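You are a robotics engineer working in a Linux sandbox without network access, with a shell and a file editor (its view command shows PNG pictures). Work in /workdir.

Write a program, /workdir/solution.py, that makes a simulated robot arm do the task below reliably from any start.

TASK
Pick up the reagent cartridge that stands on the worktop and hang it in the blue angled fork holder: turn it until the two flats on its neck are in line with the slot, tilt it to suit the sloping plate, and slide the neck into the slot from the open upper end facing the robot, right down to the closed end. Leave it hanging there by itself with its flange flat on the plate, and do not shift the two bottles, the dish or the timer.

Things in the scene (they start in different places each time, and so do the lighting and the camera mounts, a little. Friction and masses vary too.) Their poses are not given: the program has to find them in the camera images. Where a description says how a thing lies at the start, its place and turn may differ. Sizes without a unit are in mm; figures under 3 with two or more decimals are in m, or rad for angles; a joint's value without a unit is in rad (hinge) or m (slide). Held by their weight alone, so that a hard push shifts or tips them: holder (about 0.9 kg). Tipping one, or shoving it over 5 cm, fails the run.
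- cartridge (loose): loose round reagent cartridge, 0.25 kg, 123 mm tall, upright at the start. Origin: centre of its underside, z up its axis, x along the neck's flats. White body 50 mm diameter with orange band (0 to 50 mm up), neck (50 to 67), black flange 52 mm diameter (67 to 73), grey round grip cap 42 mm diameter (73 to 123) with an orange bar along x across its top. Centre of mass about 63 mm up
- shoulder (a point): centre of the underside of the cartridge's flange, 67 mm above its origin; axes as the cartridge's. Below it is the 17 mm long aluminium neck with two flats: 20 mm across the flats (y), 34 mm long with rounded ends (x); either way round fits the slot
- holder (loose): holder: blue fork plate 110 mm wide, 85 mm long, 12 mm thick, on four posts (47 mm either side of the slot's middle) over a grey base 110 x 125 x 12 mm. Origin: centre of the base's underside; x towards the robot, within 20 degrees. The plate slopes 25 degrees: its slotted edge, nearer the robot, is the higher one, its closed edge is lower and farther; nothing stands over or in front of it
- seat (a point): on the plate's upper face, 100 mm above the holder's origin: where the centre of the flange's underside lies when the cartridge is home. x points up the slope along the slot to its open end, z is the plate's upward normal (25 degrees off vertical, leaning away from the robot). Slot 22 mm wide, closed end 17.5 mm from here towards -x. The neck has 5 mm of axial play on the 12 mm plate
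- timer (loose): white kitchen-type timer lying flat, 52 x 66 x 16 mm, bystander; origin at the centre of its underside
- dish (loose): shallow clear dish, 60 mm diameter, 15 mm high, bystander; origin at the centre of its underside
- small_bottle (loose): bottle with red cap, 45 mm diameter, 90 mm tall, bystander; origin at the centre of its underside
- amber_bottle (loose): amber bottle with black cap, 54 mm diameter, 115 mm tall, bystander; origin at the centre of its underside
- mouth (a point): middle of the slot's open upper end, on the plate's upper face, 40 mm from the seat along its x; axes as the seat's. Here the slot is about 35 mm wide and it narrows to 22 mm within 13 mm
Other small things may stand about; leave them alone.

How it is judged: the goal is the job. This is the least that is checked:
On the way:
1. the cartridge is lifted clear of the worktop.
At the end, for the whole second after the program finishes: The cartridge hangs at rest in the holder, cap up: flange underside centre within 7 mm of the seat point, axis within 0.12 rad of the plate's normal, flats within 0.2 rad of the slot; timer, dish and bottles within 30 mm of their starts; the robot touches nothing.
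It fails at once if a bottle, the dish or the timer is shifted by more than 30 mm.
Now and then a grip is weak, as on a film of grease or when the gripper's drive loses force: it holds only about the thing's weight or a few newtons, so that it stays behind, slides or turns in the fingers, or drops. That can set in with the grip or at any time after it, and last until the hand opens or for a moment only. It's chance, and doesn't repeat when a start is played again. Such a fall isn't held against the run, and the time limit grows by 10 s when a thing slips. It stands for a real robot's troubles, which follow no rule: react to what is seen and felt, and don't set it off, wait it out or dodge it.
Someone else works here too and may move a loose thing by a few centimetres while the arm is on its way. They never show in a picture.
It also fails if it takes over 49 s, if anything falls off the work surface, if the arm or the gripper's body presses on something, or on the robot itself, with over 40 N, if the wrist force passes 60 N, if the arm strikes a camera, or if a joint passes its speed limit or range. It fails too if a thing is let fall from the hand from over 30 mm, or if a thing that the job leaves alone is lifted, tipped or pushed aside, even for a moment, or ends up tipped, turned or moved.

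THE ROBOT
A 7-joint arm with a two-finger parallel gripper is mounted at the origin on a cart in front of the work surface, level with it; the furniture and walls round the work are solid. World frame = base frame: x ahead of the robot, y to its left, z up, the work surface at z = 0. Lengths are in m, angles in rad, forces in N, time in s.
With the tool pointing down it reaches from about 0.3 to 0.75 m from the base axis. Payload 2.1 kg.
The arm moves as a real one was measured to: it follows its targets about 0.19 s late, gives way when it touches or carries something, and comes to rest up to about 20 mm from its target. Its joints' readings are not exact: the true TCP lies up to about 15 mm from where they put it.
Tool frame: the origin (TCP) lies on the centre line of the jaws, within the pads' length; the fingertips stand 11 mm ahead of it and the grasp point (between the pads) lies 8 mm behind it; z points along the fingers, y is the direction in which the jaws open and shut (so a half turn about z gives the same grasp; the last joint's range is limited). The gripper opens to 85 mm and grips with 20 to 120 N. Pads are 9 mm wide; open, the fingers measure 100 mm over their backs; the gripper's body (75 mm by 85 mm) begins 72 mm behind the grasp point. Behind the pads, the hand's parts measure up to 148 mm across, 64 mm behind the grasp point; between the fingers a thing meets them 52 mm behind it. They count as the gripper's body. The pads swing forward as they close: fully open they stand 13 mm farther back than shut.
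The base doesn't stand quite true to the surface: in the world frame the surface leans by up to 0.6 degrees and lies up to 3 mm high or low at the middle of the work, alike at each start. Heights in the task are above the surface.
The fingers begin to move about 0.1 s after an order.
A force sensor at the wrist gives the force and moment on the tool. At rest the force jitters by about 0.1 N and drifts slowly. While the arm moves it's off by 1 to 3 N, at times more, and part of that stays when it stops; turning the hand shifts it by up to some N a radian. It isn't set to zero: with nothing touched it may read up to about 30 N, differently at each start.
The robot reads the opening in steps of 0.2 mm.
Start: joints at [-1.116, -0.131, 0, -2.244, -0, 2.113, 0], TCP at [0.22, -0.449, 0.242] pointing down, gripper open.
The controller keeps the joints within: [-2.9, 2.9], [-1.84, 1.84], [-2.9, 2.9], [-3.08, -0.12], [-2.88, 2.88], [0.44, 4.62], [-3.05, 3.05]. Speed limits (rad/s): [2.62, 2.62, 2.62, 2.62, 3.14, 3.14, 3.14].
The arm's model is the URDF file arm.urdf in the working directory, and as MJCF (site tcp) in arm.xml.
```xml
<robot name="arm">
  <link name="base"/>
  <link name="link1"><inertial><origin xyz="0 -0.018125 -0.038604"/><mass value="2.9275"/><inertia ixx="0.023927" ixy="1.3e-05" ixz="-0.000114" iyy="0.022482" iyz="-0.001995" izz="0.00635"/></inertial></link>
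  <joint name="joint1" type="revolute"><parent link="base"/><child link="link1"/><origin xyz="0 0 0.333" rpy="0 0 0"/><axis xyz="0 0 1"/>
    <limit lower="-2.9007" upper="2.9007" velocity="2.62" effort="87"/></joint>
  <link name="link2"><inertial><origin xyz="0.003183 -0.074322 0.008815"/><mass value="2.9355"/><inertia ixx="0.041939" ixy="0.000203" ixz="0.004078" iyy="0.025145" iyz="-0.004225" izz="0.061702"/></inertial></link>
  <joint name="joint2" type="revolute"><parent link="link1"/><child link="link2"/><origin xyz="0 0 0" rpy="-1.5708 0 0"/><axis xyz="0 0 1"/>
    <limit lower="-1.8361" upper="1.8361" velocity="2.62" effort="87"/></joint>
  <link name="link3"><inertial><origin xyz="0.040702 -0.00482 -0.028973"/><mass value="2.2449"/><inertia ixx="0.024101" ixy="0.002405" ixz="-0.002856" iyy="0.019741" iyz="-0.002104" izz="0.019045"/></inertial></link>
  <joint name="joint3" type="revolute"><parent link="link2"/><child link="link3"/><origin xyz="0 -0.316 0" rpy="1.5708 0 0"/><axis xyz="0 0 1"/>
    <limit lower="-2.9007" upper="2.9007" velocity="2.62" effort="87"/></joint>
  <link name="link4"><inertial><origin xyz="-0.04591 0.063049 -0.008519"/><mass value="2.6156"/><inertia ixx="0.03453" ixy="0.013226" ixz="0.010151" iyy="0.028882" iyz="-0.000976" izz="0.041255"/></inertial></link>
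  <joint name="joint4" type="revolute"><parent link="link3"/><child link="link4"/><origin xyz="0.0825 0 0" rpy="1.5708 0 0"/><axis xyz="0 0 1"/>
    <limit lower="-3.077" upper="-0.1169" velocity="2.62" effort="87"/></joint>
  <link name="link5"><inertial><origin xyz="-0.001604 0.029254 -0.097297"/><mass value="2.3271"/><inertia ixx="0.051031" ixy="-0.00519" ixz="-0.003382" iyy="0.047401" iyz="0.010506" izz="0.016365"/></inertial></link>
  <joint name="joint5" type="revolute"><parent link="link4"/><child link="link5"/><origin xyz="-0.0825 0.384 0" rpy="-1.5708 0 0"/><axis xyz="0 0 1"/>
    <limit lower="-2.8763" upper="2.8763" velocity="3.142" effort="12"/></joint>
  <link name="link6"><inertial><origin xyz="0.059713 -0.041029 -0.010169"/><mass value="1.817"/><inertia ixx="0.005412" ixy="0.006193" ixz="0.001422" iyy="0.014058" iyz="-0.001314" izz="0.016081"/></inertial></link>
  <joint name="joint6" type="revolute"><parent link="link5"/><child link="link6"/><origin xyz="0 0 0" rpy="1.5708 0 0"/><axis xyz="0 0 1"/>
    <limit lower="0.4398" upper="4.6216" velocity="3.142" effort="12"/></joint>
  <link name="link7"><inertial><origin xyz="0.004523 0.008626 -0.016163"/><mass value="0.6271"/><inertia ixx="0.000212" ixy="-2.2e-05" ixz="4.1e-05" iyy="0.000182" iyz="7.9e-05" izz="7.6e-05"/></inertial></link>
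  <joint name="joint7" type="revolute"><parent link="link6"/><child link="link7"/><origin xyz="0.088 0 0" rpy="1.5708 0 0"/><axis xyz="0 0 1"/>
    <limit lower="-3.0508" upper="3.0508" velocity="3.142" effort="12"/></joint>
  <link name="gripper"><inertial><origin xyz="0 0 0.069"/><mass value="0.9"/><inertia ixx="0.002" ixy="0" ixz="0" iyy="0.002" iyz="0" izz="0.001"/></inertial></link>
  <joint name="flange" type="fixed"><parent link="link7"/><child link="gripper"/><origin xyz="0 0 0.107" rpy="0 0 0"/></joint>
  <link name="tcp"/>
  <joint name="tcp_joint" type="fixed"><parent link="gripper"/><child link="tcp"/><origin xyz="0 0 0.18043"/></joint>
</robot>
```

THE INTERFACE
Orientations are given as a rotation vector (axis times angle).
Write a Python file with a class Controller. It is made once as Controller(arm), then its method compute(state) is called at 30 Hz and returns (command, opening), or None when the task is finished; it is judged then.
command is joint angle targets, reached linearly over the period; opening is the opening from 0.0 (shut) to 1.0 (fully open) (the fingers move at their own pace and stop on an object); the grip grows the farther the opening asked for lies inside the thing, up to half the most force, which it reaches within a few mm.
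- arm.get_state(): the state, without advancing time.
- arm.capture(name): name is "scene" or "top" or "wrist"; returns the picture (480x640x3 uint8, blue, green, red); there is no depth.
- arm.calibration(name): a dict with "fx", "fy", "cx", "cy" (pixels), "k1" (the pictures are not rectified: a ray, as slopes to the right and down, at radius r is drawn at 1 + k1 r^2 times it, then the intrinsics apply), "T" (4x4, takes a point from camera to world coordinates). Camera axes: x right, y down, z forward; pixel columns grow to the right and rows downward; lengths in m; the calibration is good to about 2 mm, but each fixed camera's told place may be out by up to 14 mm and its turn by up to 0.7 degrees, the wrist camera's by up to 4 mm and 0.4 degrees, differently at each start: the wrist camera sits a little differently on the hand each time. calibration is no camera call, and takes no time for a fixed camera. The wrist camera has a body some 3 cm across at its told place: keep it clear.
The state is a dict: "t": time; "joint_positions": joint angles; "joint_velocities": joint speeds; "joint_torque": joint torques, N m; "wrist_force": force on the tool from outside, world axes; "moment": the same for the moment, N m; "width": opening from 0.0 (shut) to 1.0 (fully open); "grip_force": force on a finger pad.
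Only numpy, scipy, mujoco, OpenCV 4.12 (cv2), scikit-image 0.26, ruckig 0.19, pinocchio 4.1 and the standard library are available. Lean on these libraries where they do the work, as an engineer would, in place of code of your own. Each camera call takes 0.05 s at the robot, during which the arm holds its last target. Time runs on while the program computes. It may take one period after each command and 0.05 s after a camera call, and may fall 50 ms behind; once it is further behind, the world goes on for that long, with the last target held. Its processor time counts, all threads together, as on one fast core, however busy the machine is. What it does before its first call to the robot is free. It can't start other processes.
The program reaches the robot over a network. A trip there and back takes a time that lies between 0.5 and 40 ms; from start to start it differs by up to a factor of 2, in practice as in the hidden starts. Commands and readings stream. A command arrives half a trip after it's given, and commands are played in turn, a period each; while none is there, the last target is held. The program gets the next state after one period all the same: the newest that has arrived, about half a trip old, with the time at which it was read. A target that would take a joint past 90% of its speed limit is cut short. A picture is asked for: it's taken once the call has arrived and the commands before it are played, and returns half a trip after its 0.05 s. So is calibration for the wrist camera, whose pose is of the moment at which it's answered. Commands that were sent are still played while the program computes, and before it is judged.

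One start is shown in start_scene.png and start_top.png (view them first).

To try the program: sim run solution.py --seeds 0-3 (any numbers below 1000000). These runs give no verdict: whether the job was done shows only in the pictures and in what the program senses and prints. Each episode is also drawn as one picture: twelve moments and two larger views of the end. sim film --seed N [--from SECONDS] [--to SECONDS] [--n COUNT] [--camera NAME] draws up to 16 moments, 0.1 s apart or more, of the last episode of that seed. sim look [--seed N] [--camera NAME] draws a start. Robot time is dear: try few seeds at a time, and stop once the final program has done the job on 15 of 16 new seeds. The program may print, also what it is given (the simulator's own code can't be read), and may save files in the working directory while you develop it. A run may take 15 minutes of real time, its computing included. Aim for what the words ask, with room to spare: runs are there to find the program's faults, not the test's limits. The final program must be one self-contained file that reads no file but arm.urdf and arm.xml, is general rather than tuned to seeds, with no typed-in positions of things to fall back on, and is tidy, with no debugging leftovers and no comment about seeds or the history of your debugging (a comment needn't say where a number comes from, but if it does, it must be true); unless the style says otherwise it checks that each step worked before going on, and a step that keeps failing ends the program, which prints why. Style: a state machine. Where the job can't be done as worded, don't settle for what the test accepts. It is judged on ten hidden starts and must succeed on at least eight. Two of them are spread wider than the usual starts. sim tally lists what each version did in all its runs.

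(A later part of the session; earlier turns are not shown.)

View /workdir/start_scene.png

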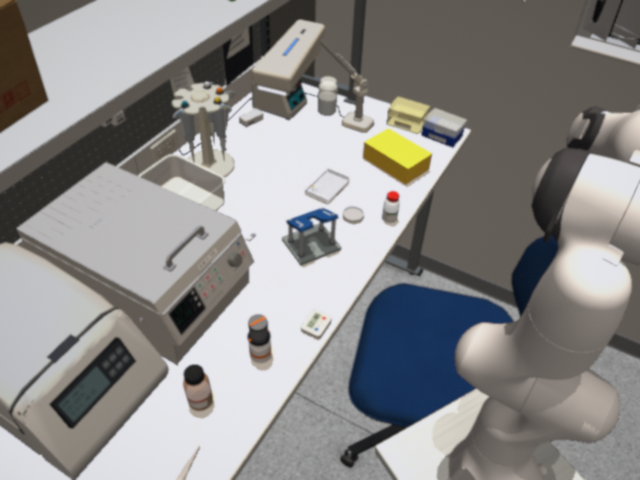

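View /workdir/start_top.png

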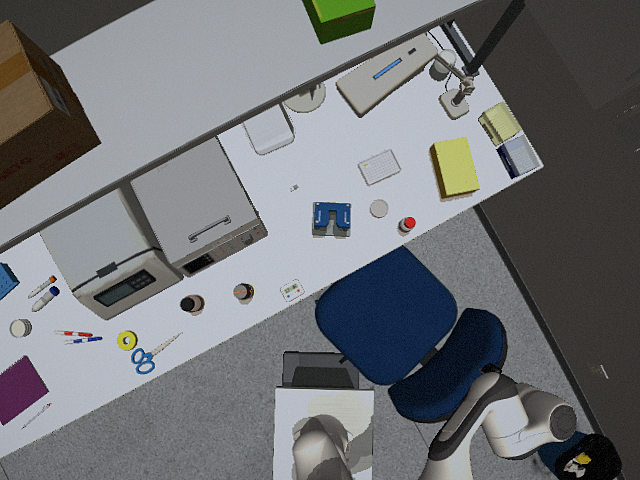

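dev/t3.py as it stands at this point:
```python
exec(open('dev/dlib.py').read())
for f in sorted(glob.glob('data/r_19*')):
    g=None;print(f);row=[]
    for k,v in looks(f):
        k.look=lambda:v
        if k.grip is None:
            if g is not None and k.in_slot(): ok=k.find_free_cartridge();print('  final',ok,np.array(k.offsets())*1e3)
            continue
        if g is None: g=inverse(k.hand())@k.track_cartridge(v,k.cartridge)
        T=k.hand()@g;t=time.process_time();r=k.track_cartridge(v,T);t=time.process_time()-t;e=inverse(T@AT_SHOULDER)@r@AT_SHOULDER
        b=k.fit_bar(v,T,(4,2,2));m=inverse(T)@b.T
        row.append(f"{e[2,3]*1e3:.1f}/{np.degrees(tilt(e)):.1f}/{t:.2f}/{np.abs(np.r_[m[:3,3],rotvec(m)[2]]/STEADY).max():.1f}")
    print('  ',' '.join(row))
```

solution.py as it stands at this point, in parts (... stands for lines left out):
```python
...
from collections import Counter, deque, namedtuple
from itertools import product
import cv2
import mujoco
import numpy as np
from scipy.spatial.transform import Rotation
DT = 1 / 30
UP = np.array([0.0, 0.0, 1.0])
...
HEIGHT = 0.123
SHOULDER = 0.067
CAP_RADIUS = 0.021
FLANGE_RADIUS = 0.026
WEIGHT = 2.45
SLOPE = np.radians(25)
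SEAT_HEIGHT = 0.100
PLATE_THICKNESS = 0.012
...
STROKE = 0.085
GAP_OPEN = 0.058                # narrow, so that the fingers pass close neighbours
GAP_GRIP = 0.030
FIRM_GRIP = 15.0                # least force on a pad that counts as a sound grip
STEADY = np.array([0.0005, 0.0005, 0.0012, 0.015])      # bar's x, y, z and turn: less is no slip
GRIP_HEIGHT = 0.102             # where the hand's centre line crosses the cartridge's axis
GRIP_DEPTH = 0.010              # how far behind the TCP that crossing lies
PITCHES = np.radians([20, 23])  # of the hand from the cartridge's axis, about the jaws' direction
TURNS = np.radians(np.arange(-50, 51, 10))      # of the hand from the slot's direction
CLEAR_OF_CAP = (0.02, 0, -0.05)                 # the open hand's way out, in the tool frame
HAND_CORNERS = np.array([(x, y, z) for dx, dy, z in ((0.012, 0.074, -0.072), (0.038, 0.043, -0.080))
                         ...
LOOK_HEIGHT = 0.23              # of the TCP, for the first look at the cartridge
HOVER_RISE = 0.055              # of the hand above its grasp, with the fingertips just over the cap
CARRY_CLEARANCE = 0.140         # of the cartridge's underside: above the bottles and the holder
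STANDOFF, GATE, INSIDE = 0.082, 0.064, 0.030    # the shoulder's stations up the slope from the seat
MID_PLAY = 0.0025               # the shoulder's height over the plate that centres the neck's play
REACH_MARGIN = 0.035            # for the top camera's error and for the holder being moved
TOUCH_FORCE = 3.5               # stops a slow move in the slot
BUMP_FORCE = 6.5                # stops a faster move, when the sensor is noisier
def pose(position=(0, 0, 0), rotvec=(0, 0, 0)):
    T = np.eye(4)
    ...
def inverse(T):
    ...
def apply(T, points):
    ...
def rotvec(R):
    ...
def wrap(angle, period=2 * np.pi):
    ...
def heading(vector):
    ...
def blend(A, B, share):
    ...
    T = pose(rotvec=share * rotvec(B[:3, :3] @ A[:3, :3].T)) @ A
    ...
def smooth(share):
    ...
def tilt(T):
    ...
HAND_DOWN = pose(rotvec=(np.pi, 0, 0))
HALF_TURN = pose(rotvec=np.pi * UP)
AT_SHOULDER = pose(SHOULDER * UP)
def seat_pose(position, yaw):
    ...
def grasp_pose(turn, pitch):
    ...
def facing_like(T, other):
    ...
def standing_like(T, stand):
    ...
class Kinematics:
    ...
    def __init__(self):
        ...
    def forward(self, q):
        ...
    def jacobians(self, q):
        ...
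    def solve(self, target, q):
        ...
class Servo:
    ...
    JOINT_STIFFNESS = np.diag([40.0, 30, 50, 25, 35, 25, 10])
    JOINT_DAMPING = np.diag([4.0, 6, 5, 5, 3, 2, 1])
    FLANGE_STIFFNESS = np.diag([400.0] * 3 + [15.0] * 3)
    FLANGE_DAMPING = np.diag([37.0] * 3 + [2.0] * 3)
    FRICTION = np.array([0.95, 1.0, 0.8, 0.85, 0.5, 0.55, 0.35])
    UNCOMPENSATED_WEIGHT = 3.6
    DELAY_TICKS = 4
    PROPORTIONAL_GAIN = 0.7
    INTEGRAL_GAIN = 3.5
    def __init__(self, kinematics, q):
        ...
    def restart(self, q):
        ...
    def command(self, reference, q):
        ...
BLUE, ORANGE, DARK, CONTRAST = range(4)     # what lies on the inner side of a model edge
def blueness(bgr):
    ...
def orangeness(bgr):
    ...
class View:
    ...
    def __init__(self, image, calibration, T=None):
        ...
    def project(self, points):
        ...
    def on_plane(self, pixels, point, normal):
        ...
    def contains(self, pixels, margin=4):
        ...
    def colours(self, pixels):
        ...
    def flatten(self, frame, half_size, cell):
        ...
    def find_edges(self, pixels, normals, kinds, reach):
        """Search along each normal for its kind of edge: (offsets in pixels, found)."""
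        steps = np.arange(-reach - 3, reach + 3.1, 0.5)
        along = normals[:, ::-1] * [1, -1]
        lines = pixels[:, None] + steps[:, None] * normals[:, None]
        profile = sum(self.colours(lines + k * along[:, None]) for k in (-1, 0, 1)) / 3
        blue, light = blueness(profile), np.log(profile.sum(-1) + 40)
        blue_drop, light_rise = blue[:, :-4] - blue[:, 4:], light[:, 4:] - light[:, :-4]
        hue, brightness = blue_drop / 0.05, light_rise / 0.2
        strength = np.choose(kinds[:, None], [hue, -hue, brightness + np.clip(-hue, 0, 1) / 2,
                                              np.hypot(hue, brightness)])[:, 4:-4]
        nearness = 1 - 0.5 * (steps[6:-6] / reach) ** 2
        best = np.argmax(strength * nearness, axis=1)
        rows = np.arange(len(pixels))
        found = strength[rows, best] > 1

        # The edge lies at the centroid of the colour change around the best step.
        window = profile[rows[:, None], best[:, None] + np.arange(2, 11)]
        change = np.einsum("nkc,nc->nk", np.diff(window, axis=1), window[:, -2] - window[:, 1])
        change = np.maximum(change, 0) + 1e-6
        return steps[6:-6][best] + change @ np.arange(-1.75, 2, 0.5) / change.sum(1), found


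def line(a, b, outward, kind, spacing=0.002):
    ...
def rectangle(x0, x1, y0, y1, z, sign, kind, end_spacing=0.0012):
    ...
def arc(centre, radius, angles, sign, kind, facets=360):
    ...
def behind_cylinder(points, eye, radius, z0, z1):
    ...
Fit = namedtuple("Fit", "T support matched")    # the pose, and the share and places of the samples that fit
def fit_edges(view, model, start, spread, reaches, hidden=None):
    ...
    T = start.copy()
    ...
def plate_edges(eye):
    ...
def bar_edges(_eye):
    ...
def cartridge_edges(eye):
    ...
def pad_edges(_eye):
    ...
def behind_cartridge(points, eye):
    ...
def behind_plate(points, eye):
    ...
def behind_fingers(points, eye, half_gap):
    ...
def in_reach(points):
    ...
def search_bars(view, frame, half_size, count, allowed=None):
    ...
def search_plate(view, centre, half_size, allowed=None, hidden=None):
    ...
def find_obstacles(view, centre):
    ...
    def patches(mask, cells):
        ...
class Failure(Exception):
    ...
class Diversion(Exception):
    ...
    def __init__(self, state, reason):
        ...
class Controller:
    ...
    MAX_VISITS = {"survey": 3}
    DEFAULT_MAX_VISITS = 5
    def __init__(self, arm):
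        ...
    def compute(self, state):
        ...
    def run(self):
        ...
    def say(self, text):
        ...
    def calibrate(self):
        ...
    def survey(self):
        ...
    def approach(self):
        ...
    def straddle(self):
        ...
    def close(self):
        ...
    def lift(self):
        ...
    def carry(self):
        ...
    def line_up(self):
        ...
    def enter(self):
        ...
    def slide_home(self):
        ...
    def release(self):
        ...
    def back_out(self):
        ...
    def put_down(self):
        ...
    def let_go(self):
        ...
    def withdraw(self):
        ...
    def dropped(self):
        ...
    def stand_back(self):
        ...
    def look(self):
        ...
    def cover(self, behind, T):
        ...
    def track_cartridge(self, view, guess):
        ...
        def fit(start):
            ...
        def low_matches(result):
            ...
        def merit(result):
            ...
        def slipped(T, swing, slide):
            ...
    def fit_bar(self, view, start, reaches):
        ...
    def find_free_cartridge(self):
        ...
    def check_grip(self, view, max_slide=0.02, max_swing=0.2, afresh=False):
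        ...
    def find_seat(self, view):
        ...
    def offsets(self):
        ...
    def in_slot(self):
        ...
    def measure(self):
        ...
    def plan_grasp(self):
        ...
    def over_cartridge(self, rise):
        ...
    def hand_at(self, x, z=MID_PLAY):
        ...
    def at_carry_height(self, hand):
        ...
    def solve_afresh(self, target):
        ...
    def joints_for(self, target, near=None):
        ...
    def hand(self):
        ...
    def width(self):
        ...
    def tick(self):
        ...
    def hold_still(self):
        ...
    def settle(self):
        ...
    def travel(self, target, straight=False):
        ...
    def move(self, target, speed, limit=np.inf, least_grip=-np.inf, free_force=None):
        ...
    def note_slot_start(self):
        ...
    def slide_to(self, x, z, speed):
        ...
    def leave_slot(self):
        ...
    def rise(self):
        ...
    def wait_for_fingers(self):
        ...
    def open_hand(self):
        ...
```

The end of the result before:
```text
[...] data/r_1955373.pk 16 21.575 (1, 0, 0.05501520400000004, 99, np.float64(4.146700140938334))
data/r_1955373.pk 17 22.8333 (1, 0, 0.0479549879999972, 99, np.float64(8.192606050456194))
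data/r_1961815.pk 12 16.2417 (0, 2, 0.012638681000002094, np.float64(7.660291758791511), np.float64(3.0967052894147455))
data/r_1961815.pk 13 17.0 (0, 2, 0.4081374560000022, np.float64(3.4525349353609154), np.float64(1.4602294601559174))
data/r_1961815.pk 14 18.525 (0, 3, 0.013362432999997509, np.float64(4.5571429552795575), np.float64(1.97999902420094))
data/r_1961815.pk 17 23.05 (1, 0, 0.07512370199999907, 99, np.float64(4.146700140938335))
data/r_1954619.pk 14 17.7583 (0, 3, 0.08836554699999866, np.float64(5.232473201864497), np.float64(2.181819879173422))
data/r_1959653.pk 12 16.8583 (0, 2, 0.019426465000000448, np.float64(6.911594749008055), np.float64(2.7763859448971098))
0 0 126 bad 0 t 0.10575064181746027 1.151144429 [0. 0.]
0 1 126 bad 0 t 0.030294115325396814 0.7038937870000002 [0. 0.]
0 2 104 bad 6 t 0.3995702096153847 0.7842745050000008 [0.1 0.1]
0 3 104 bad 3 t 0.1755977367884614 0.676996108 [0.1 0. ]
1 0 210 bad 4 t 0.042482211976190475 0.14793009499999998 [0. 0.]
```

```bash
cd /workdir; python - <<'E'
exec(open('dev/sub.py').read())
sub('solution.py',
(("        blue, light = blueness(profile)","        nearness ="),'''        blue, light = blueness(profile), np.log(profile.sum(-1) + 40)
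        hue, orange, brightness = ((channel[:, :-4] - channel[:, 4:])[:, 4:-4]
                                   for channel in (blue / 0.05, np.maximum(-blue, 0) / 0.05, -light / 0.2))
        strength = np.choose(kinds[:, None], [hue, orange, brightness + np.clip(-hue, 0, 1) / 2, np.hypot(hue, brightness)])
'''))
E
OMP_NUM_THREADS=1 python dev/t3.py; OMP_NUM_THREADS=1 python dev/t1.py 19
```

```text
data/r_1915825.pk
  final True [ 0.1 -0.9 -0.5  0.  -2.9]
  final True [-0.3 -0.5 -0.5  0.  -2.1]
   0.0/0.0/0.02/0.3 -0.1/0.0/0.02/0.3 -0.4/0.1/0.02/0.4 -0.4/0.1/0.02/0.5 -0.5/0.2/0.02/0.5 -0.4/0.2/0.02/0.6 -0.3/0.3/0.02/0.5 -0.3/0.3/0.02/0.5 -0.2/0.1/0.02/0.3
data/r_1915939.pk
  final True [-0.6  0.5 -0.2  0.  -2.4]
  final True [-0.2  0.7  0.6  0.  -1.9]
   0.0/0.0/0.03/0.1 -4.8/0.5/0.02/4.0 -5.1/0.4/0.02/4.3 -5.0/0.4/0.02/4.2 -5.0/0.4/0.02/4.2 -5.1/0.3/0.02/4.2 -5.2/0.3/0.02/4.3 -5.1/0.4/0.02/4.2 -5.1/0.5/0.03/4.3
data/r_1916236.pk
  final True [-0.8 -0.3  0.   0.   2.4]
  final True [-0.4 -0.5  0.8  0.   3.8]
   0.0/0.0/0.02/0.2 -0.0/0.0/0.02/0.2 -0.1/0.1/0.02/0.3 0.0/0.0/0.02/0.2 0.0/0.0/0.02/0.2 0.0/0.0/0.02/0.2 -0.1/0.2/0.02/0.3 0.0/0.1/0.02/0.3 0.1/0.2/0.02/0.3 0.1/0.1/0.02/0.3
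data/r_1916541.pk
  final True [-0.6  0.5 -0.1  0.   2.2]
  final True [-0.5  0.5  0.4  0.   2.5]
   0.0/0.0/0.01/0.1 -0.0/0.0/0.01/0.1 0.2/0.1/0.01/0.2 0.2/0.1/0.02/0.2 0.2/0.1/0.01/0.2 0.2/0.1/0.01/0.2 0.1/0.2/0.01/0.2 0.1/0.2/0.02/0.2 0.2/0.1/0.02/0.3
data/r_1954427.pk
  final True [-0.5 -0.1  0.6  0.   0.7]
  final True [-0.6 -0.   0.4  0.   1. ]
   0.0/0.0/0.01/0.1 -0.0/0.0/0.01/0.1 0.0/0.0/0.01/0.2 -0.1/0.0/0.01/0.1 -0.1/0.0/0.01/0.1 -0.0/0.0/0.01/0.1 0.1/0.0/0.01/0.2 0.1/0.0/0.01/0.2 0.1/0.0/0.01/0.2
data/r_1954619.pk
  final True [-0.5 -0.1  0.6  0.  -3.8]
  final True [-0.3 -0.1  0.4  0.  -3. ]
   0.0/0.0/0.01/0.4 0.1/0.1/0.01/0.2 -0.1/0.0/0.01/0.1 -0.3/0.0/0.01/0.4 -0.2/0.0/0.01/0.3 -0.1/0.0/0.01/0.1 -0.1/0.1/0.01/0.2 -0.1/0.1/0.01/0.2 -0.2/0.1/0.01/0.2
data/r_1955373.pk
  final True [-0.1  0.8  0.4  0.  -1.9]
  final True [-0.1  0.8  0.4  0.  -1.8]
   0.0/0.0/0.01/0.0 -0.1/0.0/0.01/0.1 -0.1/0.0/0.01/0.2 -0.1/0.0/0.01/0.2 -0.2/0.0/0.01/0.2 -0.1/0.0/0.01/0.2 -0.1/0.1/0.01/0.2 -0.1/0.1/0.01/0.2 -0.1/0.1/0.01/0.2 -0.1/0.1/0.01/0.2 -0.1/0.2/0.03/0.1
data/r_1956295.pk
   0.0/0.0/0.01/0.1 0.0/0.0/0.01/0.1 0.2/0.0/0.01/0.2 0.1/0.0/0.01/0.2 0.1/0.0/0.01/0.2 0.2/0.1/0.02/0.2 0.2/0.1/0.01/0.2 -0.0/0.1/0.01/0.1 -0.0/0.1/0.01/0.2 0.1/0.2/0.02/0.2 0.1/0.2/0.01/0.2 0.0/0.1/0.01/0.2 0.1/0.1/0.01/0.2
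data/r_1959456.pk
  final True [-0.1 -0.7  0.7  0.  -2.4]
  final True [-0.2 -0.6  0.7  0.  -2.7]
   0.0/0.0/0.01/0.0 -0.1/0.0/0.01/0.1 -0.2/0.0/0.01/0.2 -0.1/0.0/0.01/0.1 -0.0/0.1/0.01/0.1 -0.1/0.0/0.01/0.2 -0.1/0.1/0.01/0.1 -0.2/0.1/0.01/0.1 -0.1/0.1/0.01/0.2
data/r_1959653.pk
  final True [-0.1 -0.8 -0.2  0.  -4.7]
  final True [-0.1 -0.8  0.1  0.  -4.9]
   0.0/0.0/0.01/0.0 -0.1/0.0/0.01/0.1 -0.2/0.1/0.01/0.2 -0.2/0.0/0.01/0.1 -0.2/0.0/0.01/0.1 -0.2/0.1/0.01/0.2 -0.2/0.1/0.01/0.1 -0.2/0.1/0.02/0.2 -0.2/0.1/0.01/0.1
data/r_1961815.pk
  final True [-0.2  0.4 -0.1  0.  -2.9]
  final True [-0.3  0.5 -0.1  0.  -2.4]
   0.0/0.0/0.01/0.1 0.1/0.0/0.02/0.1 0.0/0.1/0.01/0.2 -0.0/0.1/0.01/0.1 -0.0/0.1/0.01/0.1 -0.0/0.1/0.01/0.1 0.0/0.1/0.01/0.1 0.1/0.1/0.01/0.1 0.0/0.2/0.01/0.1 -0.0/0.1/0.01/0.1
data/r_1962647.pk
   0.0/0.0/0.01/0.0 -0.0/0.0/0.01/0.1 0.0/0.0/0.01/0.2 -0.1/0.0/0.01/0.2 -0.1/0.0/0.01/0.2 -0.0/0.0/0.01/0.2 -0.0/0.0/0.04/0.2 0.0/0.0/0.02/0.2 0.1/0.0/0.02/0.2 0.1/2.2/0.02/1.0 0.1/2.2/0.02/1.1 -0.1/1.9/0.01/0.8 -0.1/1.8/0.01/0.9
data/r_1955373.pk 12 16.0333 (0, 2, 0.5145452850000005, 99, 99)
data/r_1955373.pk 15 20.325 (0, 3, 0.012134753999999859, np.float64(1.6274450880153704), np.float64(0.6935252293001565))
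data/r_1955373.pk 15 20.325 (1, 0, 0.04795358400000005, 99, np.float64(2.0280390853380434))
data/r_1955373.pk 16 21.575 (1, 0, 0.055443187999998145, 99, np.float64(4.146700140938334))
data/r_1955373.pk 17 22.8333 (1, 0, 0.04736411200000035, 99, np.float64(8.192606050456194))
data/r_1915825.pk 9 11.2833 (0, 2, 0.021214636999999925, np.float64(7.309198482903711), np.float64(2.9953378879906762))
data/r_1915825.pk 10 12.5917 (0, 2, 0.741945275, 99, 99)
data/r_1915825.pk 11 13.775 (0, 3, 0.08391887900000006, np.float64(6.051267740508725), np.float64(2.490098288614884))
data/r_1961815.pk 12 16.2417 (0, 2, 0.018166541999999453, np.float64(7.47100633370317), np.float64(3.029044250905805))
data/r_1961815.pk 14 18.525 (0, 3, 0.08194541299999969, np.float64(4.565072528261312), np.float64(1.985188143995073))
data/r_1961815.pk 17 23.05 (1, 0, 0.05078174700000204, 99, np.float64(4.146700140938335))
data/r_1954619.pk 14 17.7583 (0, 3, 0.08839349700000021, np.float64(5.239669734824532), np.float64(2.1837964065329865))
data/r_1959653.pk 12 16.8583 (0, 2, 0.020702793000001662, np.float64(6.914244942075526), np.float64(2.7781288137633107))
0 0 126 bad 0 t 0.09441992090476188 0.906009268 [0. 0.]
0 1 126 bad 0 t 0.024500614166666622 0.5511588109999996 [0. 0.]
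0 2 104 bad 5 t 0.38044247924038466 0.741945275 [0.1 0.1]
0 3 104 bad 4 t 0.1452237708653845 0.6693027870000003 [0.1 0. ]
1 0 210 bad 4 t 0.04056755430000008 0.13727921399999943 [0. 0.]
```

```bash
cd /workdir; cat > dev/t4.py <<'E'
exec(open('dev/dlib.py').read())
o=[]
L=[x for x in looks('1915939') if x[0].grip is not None]
for k,v in L[:2]:
    r=k.track_cartridge(v,k.cartridge);print((inverse(k.cartridge)@r)[:3,3]*1e3);f=fit_edges(v,cartridge_edges,r,[1e-6]*6,(3,),k.cover(behind_plate,k.seat));print(f.support);o.append(overlay(v,5,160))
for n,tt in (('1955373',20.3),('1961815',23.05)):
  for k,v in looks(n):
    if abs(k.state['t']-tt)<.1:
        h=k.cover(behind_cartridge,k.cartridge);f=fit_edges(v,plate_edges,k.seat,[1e-6]*6,(3,),h);print(f.support,len(f.matched));a=overlay(v,3,300);o.append(cv2.resize(a,(800,800)))
        print(search_plate(v,k.seat[:3,3],.1,hidden=h),k.seat[:3,3]*1e3)
cv2.imwrite('m.png',np.vstack([np.hstack(o[:2]),np.hstack(o[2:4])]))
E
python dev/t4.py
```

View /workdir/m.png

```text
[-0.3  0.3  2.2]
0.9903846153846154
[-0.3  0.3  2.5]
0.9803921568627451
0.9603960396039604 97
None [647.1 -54.2 109.8]
0.9587628865979382 93
[[-0.9  0.1  0.4  0.7]
 [-0.1 -1.   0.  -0. ]
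 [ 0.4  0.   0.9  0.1]
 [ 0.   0.   0.   1. ]] [664.6 -49.7 109.3]
```

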